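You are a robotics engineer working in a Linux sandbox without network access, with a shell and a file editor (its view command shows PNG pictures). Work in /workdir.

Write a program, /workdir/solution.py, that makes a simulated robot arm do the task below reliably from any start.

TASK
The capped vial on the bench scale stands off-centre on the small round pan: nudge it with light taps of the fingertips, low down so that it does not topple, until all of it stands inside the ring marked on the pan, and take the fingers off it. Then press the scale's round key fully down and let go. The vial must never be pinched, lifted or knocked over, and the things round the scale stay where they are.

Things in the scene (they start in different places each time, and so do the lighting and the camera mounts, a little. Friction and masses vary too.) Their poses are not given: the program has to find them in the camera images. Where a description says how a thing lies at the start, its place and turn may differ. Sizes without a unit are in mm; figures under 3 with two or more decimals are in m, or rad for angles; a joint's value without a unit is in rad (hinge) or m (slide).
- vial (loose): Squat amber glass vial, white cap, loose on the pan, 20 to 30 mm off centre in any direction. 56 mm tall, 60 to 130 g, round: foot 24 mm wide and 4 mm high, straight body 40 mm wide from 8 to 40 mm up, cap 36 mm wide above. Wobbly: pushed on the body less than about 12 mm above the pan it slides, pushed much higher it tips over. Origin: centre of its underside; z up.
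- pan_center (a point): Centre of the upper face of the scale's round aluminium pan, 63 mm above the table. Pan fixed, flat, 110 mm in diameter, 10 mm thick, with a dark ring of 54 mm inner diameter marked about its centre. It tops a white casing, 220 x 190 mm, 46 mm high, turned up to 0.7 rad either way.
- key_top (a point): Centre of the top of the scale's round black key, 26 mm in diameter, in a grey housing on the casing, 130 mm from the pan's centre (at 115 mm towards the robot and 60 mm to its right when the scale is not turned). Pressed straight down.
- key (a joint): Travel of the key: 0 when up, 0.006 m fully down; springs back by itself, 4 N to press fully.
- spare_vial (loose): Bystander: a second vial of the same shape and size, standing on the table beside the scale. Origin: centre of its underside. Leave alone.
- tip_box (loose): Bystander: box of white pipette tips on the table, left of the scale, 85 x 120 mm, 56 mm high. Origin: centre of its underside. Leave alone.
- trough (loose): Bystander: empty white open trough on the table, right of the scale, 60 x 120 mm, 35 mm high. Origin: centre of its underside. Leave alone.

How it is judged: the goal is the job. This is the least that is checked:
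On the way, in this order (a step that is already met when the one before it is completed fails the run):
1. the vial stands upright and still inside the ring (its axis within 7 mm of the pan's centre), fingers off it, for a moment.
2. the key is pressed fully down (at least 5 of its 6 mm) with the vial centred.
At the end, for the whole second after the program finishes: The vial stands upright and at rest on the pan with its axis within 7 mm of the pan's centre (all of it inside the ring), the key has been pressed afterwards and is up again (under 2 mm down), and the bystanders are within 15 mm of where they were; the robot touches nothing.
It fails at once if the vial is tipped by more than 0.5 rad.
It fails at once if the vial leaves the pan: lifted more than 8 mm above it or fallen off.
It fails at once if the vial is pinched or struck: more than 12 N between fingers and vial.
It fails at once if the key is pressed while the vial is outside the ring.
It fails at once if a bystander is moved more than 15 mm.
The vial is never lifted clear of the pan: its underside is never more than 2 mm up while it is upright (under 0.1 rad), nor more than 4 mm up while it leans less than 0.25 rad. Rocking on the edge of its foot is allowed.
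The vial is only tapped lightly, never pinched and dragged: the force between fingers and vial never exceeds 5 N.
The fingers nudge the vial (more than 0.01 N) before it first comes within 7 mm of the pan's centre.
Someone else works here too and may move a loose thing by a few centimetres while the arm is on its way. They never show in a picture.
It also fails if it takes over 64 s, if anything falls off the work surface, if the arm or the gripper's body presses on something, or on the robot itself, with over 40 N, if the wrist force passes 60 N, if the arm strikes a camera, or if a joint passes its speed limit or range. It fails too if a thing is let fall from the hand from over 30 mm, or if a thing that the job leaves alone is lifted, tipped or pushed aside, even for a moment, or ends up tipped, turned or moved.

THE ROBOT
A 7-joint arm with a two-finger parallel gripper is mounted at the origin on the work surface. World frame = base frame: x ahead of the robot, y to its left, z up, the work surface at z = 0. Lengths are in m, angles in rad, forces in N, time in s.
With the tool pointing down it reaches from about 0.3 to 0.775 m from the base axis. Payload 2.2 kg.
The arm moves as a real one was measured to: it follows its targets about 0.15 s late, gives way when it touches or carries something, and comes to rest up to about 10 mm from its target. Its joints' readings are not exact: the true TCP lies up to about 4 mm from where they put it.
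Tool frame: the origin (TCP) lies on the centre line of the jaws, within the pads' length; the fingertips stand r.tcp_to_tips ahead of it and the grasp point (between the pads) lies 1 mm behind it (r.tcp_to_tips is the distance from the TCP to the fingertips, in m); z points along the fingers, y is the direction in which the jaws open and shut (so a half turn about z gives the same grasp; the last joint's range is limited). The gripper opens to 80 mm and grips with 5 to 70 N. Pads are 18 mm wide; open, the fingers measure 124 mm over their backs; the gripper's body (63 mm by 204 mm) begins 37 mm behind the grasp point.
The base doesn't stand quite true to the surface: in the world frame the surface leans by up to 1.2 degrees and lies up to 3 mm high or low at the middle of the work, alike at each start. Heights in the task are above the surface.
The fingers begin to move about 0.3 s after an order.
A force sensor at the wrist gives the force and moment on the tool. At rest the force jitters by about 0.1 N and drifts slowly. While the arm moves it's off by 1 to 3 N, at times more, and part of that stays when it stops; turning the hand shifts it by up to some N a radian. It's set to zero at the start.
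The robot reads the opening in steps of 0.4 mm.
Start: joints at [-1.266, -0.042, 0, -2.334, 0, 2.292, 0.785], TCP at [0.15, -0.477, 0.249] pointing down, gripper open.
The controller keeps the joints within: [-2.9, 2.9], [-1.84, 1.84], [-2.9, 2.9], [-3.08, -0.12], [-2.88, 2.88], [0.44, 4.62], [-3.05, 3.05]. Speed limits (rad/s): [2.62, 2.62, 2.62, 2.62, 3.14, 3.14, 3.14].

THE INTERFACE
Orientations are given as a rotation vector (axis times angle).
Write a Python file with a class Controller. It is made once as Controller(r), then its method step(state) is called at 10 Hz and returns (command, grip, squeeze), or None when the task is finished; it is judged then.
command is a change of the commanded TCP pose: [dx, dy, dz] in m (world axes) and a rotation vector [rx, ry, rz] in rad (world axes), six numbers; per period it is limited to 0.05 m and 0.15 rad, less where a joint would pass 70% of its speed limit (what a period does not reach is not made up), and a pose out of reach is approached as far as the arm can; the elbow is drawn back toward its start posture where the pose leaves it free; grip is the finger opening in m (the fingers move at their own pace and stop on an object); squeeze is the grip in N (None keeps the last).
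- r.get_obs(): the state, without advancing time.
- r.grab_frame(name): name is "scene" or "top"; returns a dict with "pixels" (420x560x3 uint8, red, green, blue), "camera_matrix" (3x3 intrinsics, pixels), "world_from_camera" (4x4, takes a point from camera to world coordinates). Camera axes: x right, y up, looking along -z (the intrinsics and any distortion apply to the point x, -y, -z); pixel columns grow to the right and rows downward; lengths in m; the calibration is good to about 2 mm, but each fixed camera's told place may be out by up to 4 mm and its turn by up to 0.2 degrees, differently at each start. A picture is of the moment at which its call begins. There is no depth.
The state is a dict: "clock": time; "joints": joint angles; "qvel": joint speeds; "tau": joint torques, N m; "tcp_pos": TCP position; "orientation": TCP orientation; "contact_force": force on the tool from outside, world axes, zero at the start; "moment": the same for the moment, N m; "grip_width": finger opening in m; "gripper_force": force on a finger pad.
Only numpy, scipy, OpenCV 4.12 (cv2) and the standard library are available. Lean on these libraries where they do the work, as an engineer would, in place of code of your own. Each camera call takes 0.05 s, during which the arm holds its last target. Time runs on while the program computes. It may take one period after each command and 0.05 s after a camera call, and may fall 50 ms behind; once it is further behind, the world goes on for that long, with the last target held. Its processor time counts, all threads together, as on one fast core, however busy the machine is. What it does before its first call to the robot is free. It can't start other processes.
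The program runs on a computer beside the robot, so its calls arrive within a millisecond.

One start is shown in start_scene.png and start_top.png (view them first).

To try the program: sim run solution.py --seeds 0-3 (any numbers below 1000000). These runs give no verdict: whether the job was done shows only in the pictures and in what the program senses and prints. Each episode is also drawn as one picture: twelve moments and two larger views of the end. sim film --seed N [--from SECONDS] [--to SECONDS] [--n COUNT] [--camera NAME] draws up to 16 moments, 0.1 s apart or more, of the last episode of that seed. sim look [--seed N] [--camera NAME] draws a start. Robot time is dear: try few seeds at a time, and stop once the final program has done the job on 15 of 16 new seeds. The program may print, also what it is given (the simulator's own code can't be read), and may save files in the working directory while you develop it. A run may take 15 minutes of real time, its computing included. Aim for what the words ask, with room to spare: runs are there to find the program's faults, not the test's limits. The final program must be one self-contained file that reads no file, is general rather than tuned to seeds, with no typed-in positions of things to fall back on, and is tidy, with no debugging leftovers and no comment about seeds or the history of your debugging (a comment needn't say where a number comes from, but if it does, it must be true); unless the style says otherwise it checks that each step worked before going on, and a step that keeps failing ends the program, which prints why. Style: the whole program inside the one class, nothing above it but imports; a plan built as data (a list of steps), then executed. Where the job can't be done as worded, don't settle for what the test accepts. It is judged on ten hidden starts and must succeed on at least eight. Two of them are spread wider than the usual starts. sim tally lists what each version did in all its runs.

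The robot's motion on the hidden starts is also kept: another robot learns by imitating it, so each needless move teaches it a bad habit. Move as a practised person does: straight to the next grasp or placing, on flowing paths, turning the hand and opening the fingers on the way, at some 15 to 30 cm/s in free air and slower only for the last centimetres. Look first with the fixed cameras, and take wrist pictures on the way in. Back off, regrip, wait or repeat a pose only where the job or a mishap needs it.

View /workdir/start_scene.png

View /workdir/start_top.png

```bash
cd /workdir; ls -la; sim --help; sim run --help; sim look --help; sim film --help; python3 -c "import sys,numpy,scipy,cv2;print(sys.version,numpy.__version__,scipy.__version__,cv2.__version__)"; nproc
```

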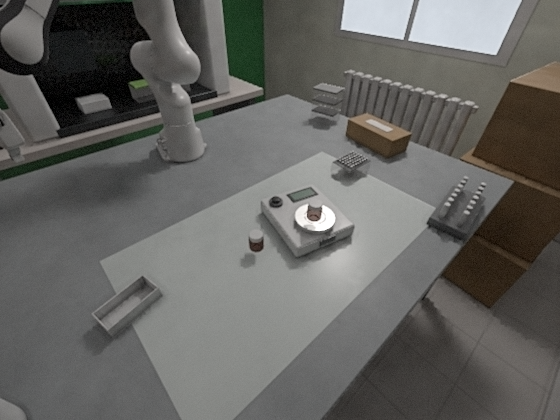

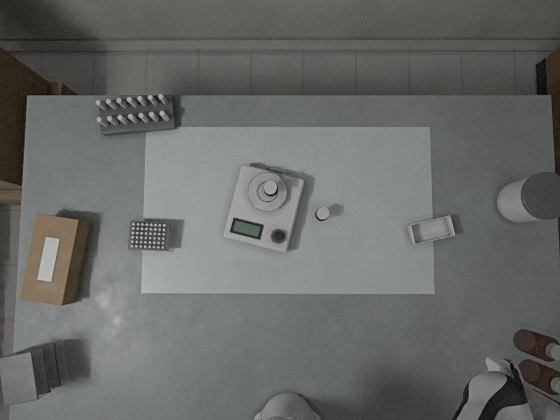

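```text
total 616
drwxr-xr-x  3 agent agent   4096 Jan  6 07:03 .
drwxr-xr-x 23 root  root    4096 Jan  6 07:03 ..
drwxr-xr-x  2 agent agent   4096 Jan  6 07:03 pics
-rw-r--r--  1 agent agent 321132 Jan  1  1970 start_scene.png
-rw-r--r--  1 agent agent 293867 Jan  1  1970 start_top.png
usage: sim [-h] {run,look,film,tally} ...

positional arguments:
  {run,look,film,tally}

options:
  -h, --help            show this help message and exit
usage: sim run [-h] [--seeds SEEDS] [--film] program

positional arguments:
  program

options:
  -h, --help     show this help message and exit
  --seeds SEEDS
  --film
usage: sim look [-h] [--seed SEED] [--camera CAMERA]

options:
  -h, --help       show this help message and exit
  --seed SEED
  --camera CAMERA
usage: sim film [-h] [--seed SEED] [--from START] [--to STOP] [--n N]
                [--camera CAMERA]

options:
  -h, --help       show this help message and exit
  --seed SEED
  --from START
  --to STOP
  --n N
  --camera CAMERA
3.13.15 (main, Aug  5 2026, 12:25:43) [GCC 15.3.0] 2.3.5 1.16.1 4.12.0
4
```

```bash
cd /workdir; mkdir -p dev data; cat > dev/grab.py <<'E'
import numpy as np, pickle, time, os
class Controller:
    def __init__(s,r):
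        s.r=r
        o=r.get_obs(); print(o, r.tcp_to_tips, [a for a in dir(r) if not a.startswith('_')])
        fr={n:[r.grab_frame(n) for i in range(4)] for n in ('top','scene')}
        for n in fr: print(n,{k:v for k,v in fr[n][0].items() if k!='pixels'})
        print(r.get_obs()['clock'])
        i=0
        while os.path.exists(f'data/g{i}.pkl'): i+=1
        pickle.dump(fr,open(f'data/g{i}.pkl','wb')); print('saved',i)
    def step(s,st): return None
E
sim run dev/grab.py --seeds 0-1; ls data pics; sim tally
```

```text
seed 0: ran (1.7 s)
  peaks (forces smoothed over 0.04 s; joint_speed as a share of its limit): {'wrist_N': 0.05, 'joint_speed': 0.0}
  printed:
    {'clock': 0.0, 'joints': array([-1.26610892e+00, -4.26458123e-02,  1.17156263e-04, -2.33733609e+00,
           -4.78487559e-08,  2.29222237e+00,  7.85416784e-01]), 'qvel': array([-0.00331463, -0.00189656, -0.00272142, -0.00071237,  0.00168647,
            0.00521544,  0.0004878 ]), 'tau': array([ -0.13107996, -27.10660316,  -0.17082447,  21.30299072,
             0.47265878,   2.45424196,   0.04077377]), 'tcp_pos': array([ 0.14968592, -0.47578643,  0.2482991 ]), 'orientation': array([-2.53174347,  1.85761255,  0.00312877]), 'contact_force': array([0., 0., 0.]), 'moment': array([-0.00160423, -0.00103768, -0.00241302]), 'gripper_force': 0.0, 'grip_width': 0.080514} 0.008 ['Unreachable', 'get_obs', 'grab_frame', 'tcp_to_tips']
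    top {'camera_matrix': array([[410.14409524,   0.        , 282.35118452],
           [  0.        , 410.14409524, 219.6630284 ],
           [  0.        ,   0.        ,   1.        ]]), 'world_from_camera': array([[-0.00595693,  0.99686415, -0.0789074 ,  0.46283944],
           [-0.99996625, -0.00549178,  0.00611064,  0.01556582],
           [ 0.00565813,  0.07894114,  0.99686322,  1.20429019],
           [ 0.        ,  0.        ,  0.        ,  1.        ]])}
    scene {'camera_matrix': array([[278.67941254,   0.        , 278.08852258],
           [  0.        , 278.67941254, 207.08343709],
           [  0.        ,   0.        ,   1.        ]]), 'world_from_camera': array([[ 0.68958735, -0.48208042,  0.54043293,  0.98840857],
           [ 0.72419226,  0.45506091, -0.51813621, -0.40550236],
           [ 0.00385342,  0.74867752,  0.66292316,  0.60749101],
           [ 0.        ,  0.        ,  0.        ,  1.        ]])}
    0.4
    saved 0
seed 1: ran (1.7 s)
  peaks (forces smoothed over 0.04 s; joint_speed as a share of its limit): {'wrist_N': 0.05, 'joint_speed': 0.0}
  printed:
    {'clock': 0.0, 'joints': array([-1.26609807e+00, -4.26358621e-02,  1.02014751e-04, -2.33734690e+00,
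            3.01921364e-06,  2.29225109e+00,  7.85395324e-01]), 'qvel': array([-0.00284214, -0.00069661,  0.00344309,  0.00208284,  0.00209205,
            0.00276287,  0.00141349]), 'tau': array([ -0.13054646, -27.10263343,  -0.16891608,  21.30771624,
             0.47619496,   2.45576661,   0.04071161]), 'tcp_pos': array([ 0.14968449, -0.47578778,  0.24829201]), 'orientation': array([-2.53175943,  1.85759473,  0.00311593]), 'contact_force': array([0., 0., 0.]), 'moment': array([ 0.00238119, -0.00544806,  0.00161186]), 'gripper_force': 0.0, 'grip_width': 0.080514} 0.008 ['Unreachable', 'get_obs', 'grab_frame', 'tcp_to_tips']
    top {'camera_matrix': array([[410.14409524,   0.        , 282.35118452],
           [  0.        , 410.14409524, 219.6630284 ],
           [  0.        ,   0.        ,   1.        ]]), 'world_from_camera': array([[-0.020211  ,  0.99586511, -0.0885675 ,  0.44766545],
           [-0.99979328, -0.01993505,  0.00399923,  0.02546058],
           [ 0.0022171 ,  0.08863002,  0.99606215,  1.22680925],
           [ 0.        ,  0.        ,  0.        ,  1.        ]])}
    scene {'camera_matrix': array([[278.67941254,   0.        , 278.08852258],
           [  0.        , 278.67941254, 207.08343709],
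           [  0.        ,   0.        ,   1.        ]]), 'world_from_camera': array([[ 0.70938767, -0.44497588,  0.54659455,  0.99056495],
           [ 0.70475816,  0.4376735 , -0.55835279, -0.42762478],
           [ 0.00922357,  0.78130556,  0.62408057,  0.57112005],
           [ 0.        ,  0.        ,  0.        ,  1.        ]])}
    0.4
    saved 1
2 run
data:
g0.pkl
g1.pkl

pics:
version 1, dev/grab.py: 2 runs, on seeds 0-1; peak wrist force 0 N, highest fall 0 mm, largest shift of a thing to be left alone 0 mm
The program as it stands hasn't run.
```

```bash
cd /workdir; cat > dev/v.py <<'E'
import pickle,sys,cv2,numpy as np
rows=[]
for i in sys.argv[1:]:
    fr=pickle.load(open(f'data/g{i}.pkl','rb'))
    row=[]
    for n in ('top','scene'):
        f=fr[n][0]; T=f['world_from_camera'];K=f['camera_matrix']
        p=T[:3,:3].T@(np.array([.55,.05,.05])-T[:3,3]); u=K@(p*[1,-1,-1]);u=(u[:2]/u[2]).astype(int)
        im=np.mean([x['pixels'] for x in fr[n]],0)
        print(n,u,np.std([x['pixels'].astype(float) for x in fr[n]],0,ddof=1).mean())
        c=im[u[1]-65:u[1]+65,u[0]-75:u[0]+75].astype(np.uint8)
        row.append(cv2.resize(c,None,fx=6,fy=6,interpolation=cv2.INTER_CUBIC)[...,::-1])
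    rows.append(np.hstack(row))
cv2.imwrite('pics/v.png',np.vstack(rows))
E
python3 dev/v.py 0 1
```

View /workdir/pics/v.png

```text
top [267 221] 1.8120782408660854
scene [286 206] 2.1935269268008004
top [272 220] 1.8632392726500215
scene [284 207] 2.103342249020019
```

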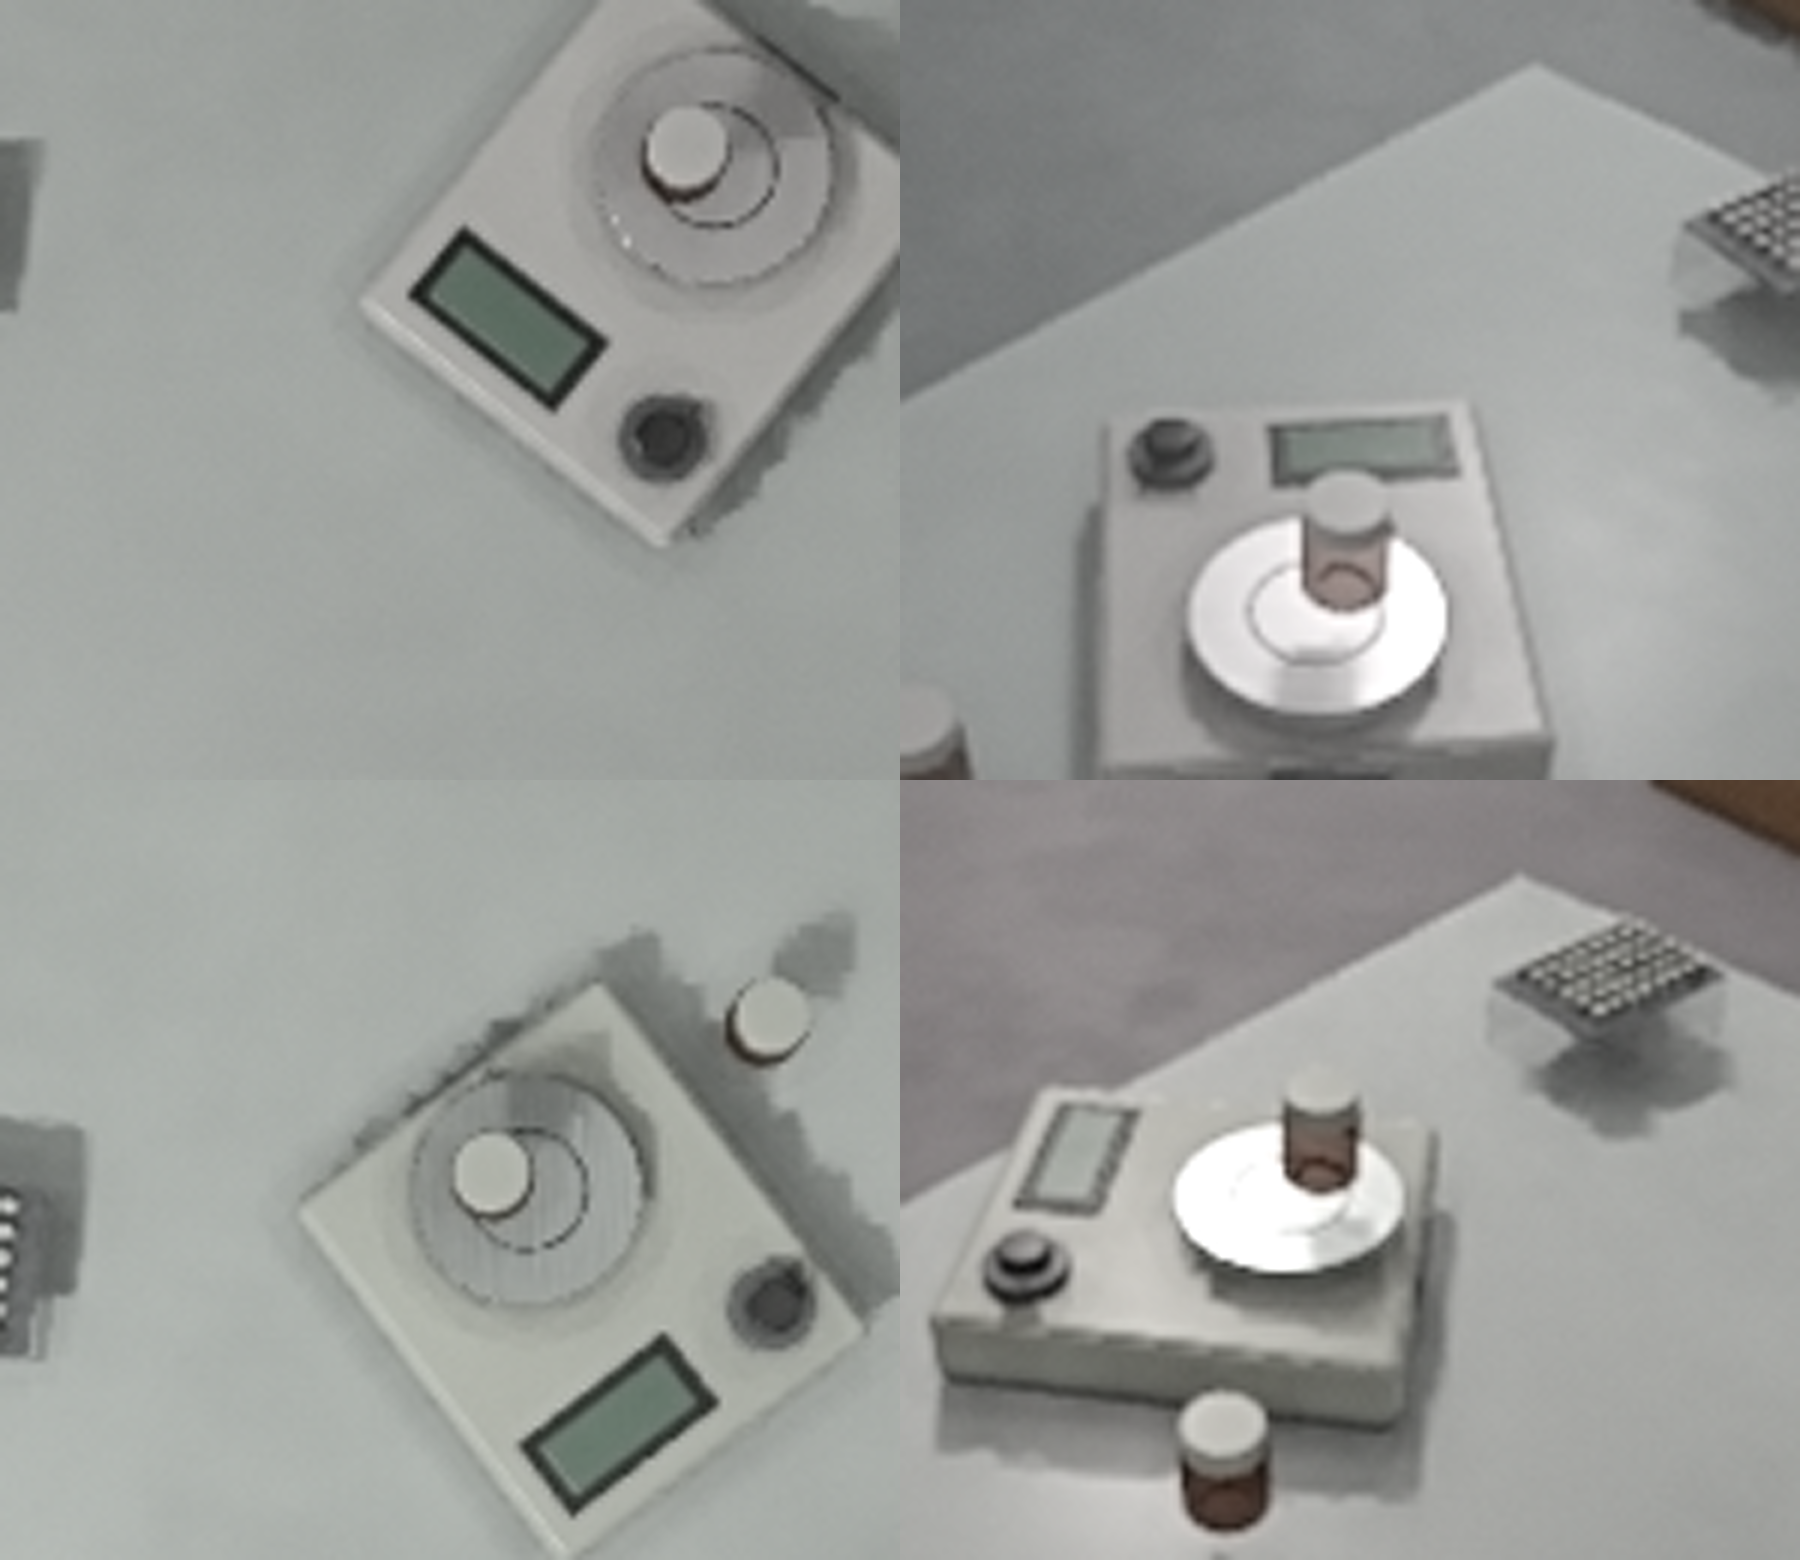

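```bash
cd /workdir; sed -i '/print(o, /d; /for n in fr: print/d' dev/grab.py; sim run dev/grab.py --seeds 2-9 | grep -E "seed|saved"; ls data pics; cat > dev/v2.py <<'E'
import pickle,sys,cv2,numpy as np
T=[]
for i in sys.argv[1:]:
    fr=pickle.load(open(f'data/g{i}.pkl','rb'))
    row=[]
    for n in ('top','scene'):
        im=fr[n][0]['pixels']
        c=im[110:290,180:400] if n=='top' else im[130:310,190:410]
        row.append(cv2.resize(c,None,fx=2.2,fy=2.2,interpolation=cv2.INTER_CUBIC)[...,::-1])
    T.append(np.hstack(row))
cv2.imwrite('pics/v.png',np.vstack([np.hstack(T[i:i+2]) for i in range(0,len(T),2)]))
E
python3 dev/v2.py 2 3 4 5 6 7 8 9; sim look --seed 3 --camera foo
```

View /workdir/pics/v.png

```text
seed 2: ran (1.7 s)
    saved 2
seed 3: ran (1.7 s)
    saved 5
seed 4: ran (1.7 s)
    saved 4
seed 5: ran (1.7 s)
    saved 3
seed 6: ran (1.7 s)
    saved 7
seed 7: ran (1.7 s)
    saved 6
seed 8: ran (1.7 s)
    saved 9
seed 9: ran (1.7 s)
    saved 8
data:
g0.pkl
g1.pkl
g2.pkl
g3.pkl
g4.pkl
g5.pkl
g6.pkl
g7.pkl
g8.pkl
g9.pkl

pics:
v.png
refused: cameras: scene, top
```

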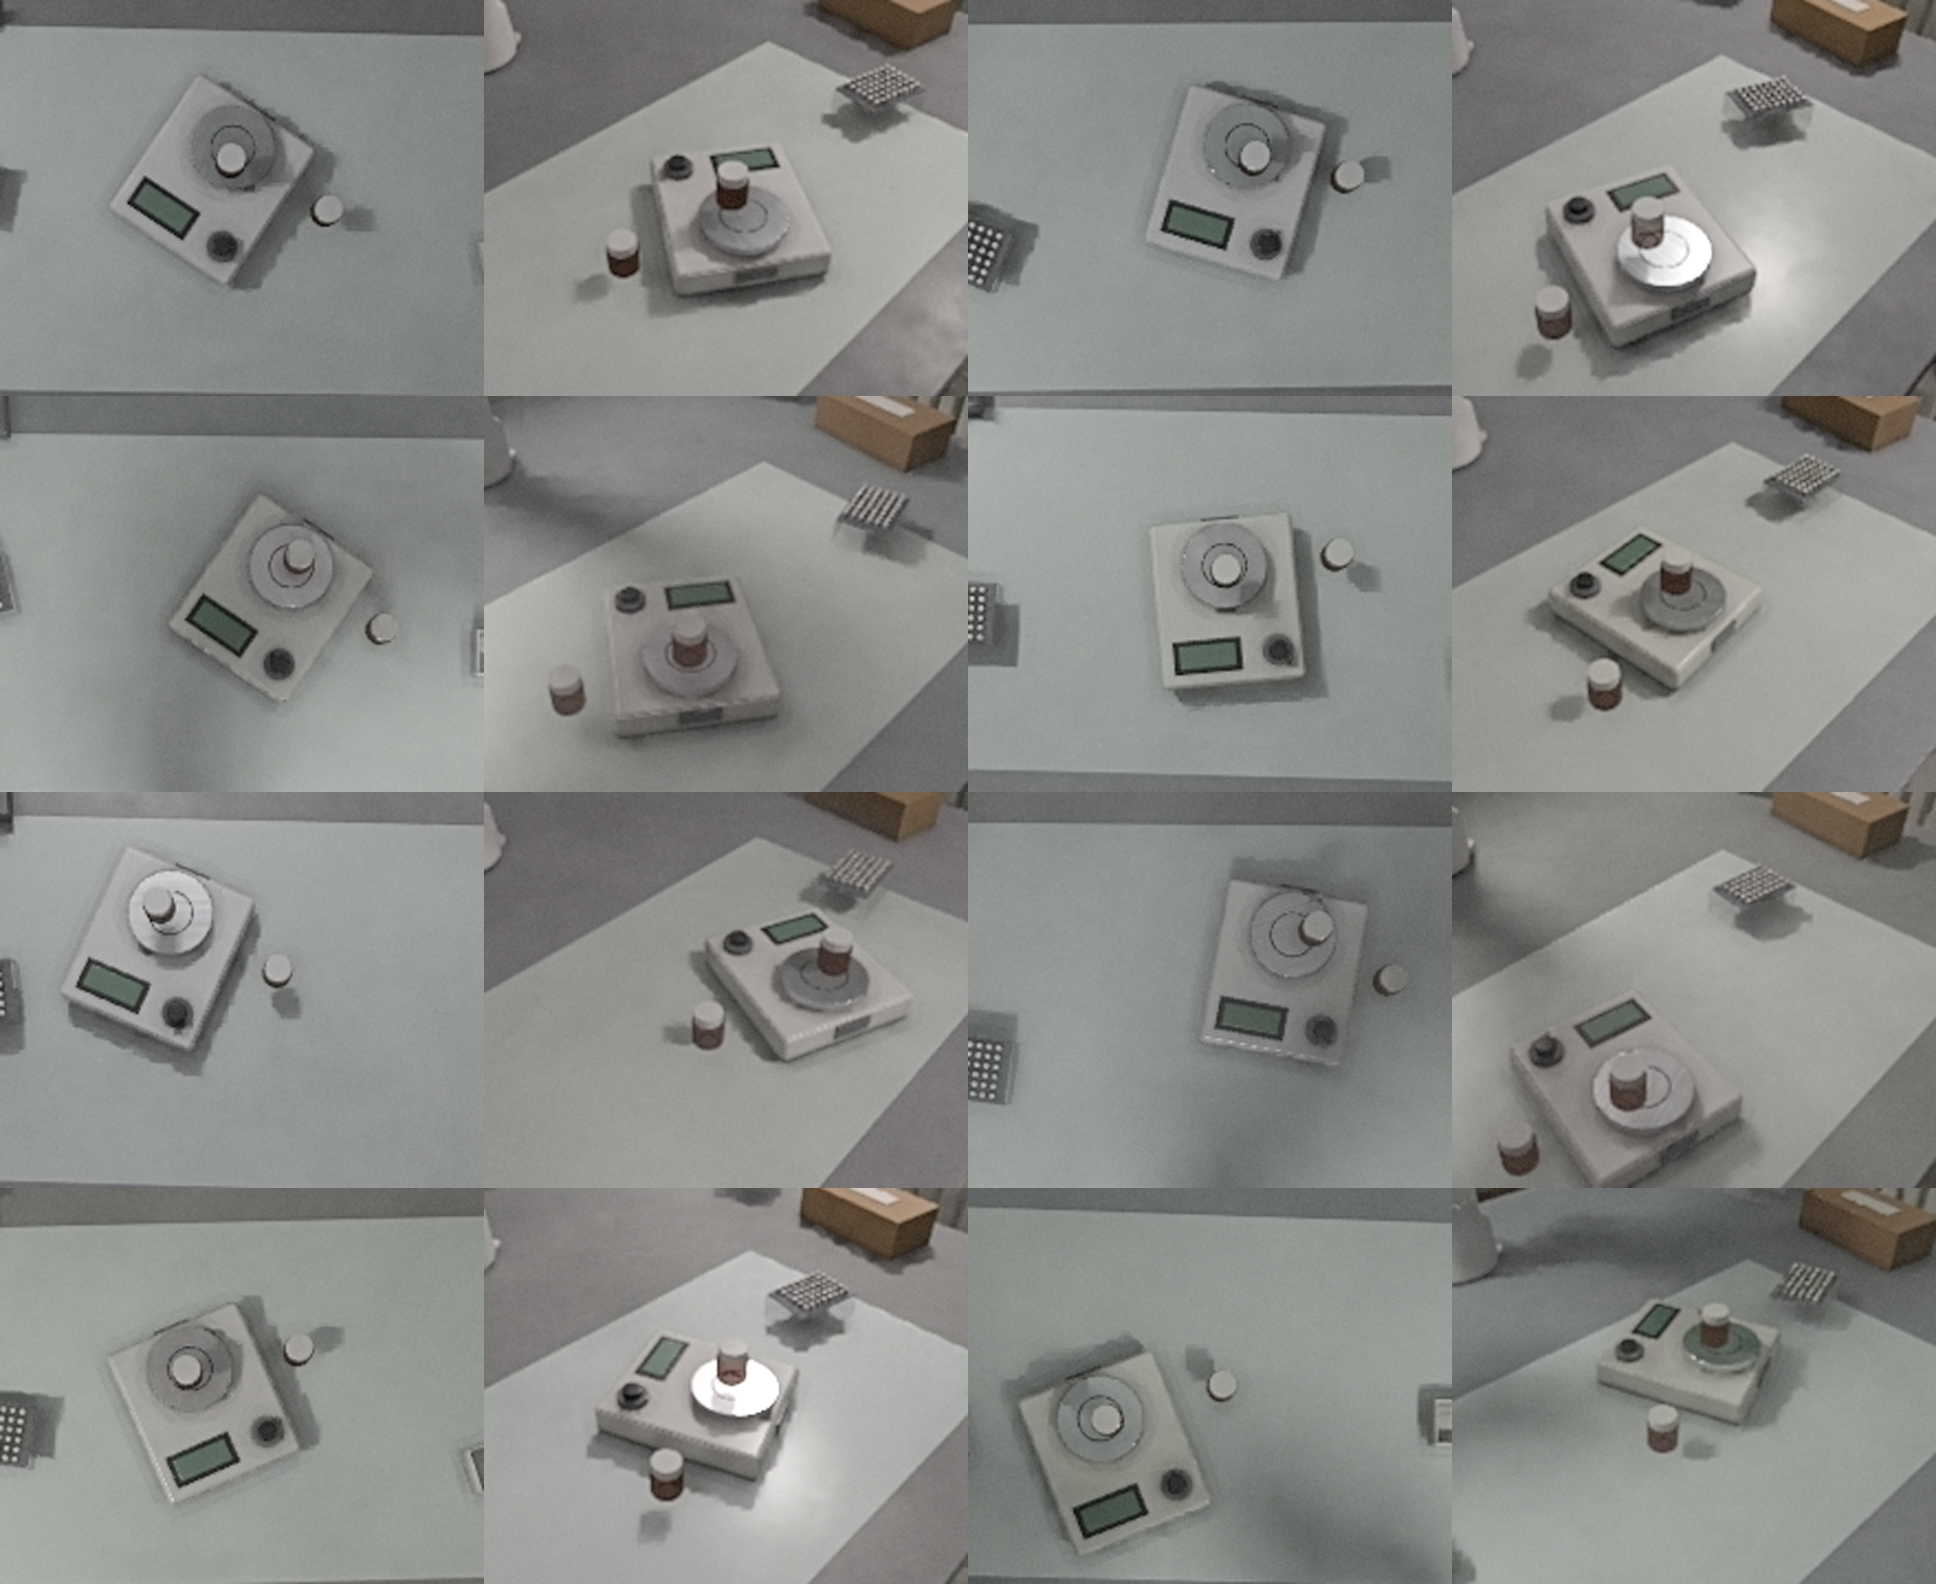

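```bash
cd /workdir; cat > dev/lib.py <<'E'
import pickle,cv2,numpy as np
def load(i,n=1):
    fr=pickle.load(open(f'data/g{i}.pkl','rb'))
    return {k:dict(v[0],pixels=np.mean([x['pixels'] for x in v[:n]],0).astype(np.float32)) for k,v in fr.items()}
def proj(f,P):
    T=f['world_from_camera'];K=f['camera_matrix']
    q=((P-T[:3,3])@T[:3,:3]*[1,-1,-1])@K.T
    return q[...,:2]/q[...,2:]
def samp(im,uv):
    uv=uv.astype(np.float32); return cv2.remap(im,uv[...,0],uv[...,1],cv2.INTER_CUBIC)
def rect(f,c,yaw,z,h=.16,res=.0004):
    a=np.arange(h,-h,-res); X,Y=np.meshgrid(a,a,indexing='ij')
    cs,sn=np.cos(yaw),np.sin(yaw)
    P=np.stack([c[0]+cs*X-sn*Y,c[1]+sn*X+cs*Y,0*X+z],-1)
    return samp(f['pixels'],proj(f,P))
E
cat > dev/a.py <<'E'
from lib import *
out=[]
for i in (5,):
    f=load(i,4)
    for cam,z in (('top',.046),('top',.063),('scene',.046),('scene',.063)):
        im=rect(f[cam],(.56,-.01),0,z).clip(0,255).astype(np.uint8)[...,::-1].copy()
        for k in range(0,800,50):
            cv2.line(im,(k,0),(k,8),(0,0,255));cv2.line(im,(0,k),(8,k),(0,0,255))
        out.append(im)
cv2.imwrite('pics/v.png',np.vstack([np.hstack(out[:2]),np.hstack(out[2:])]))
E
python3 dev/a.py
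```

View /workdir/pics/v.png

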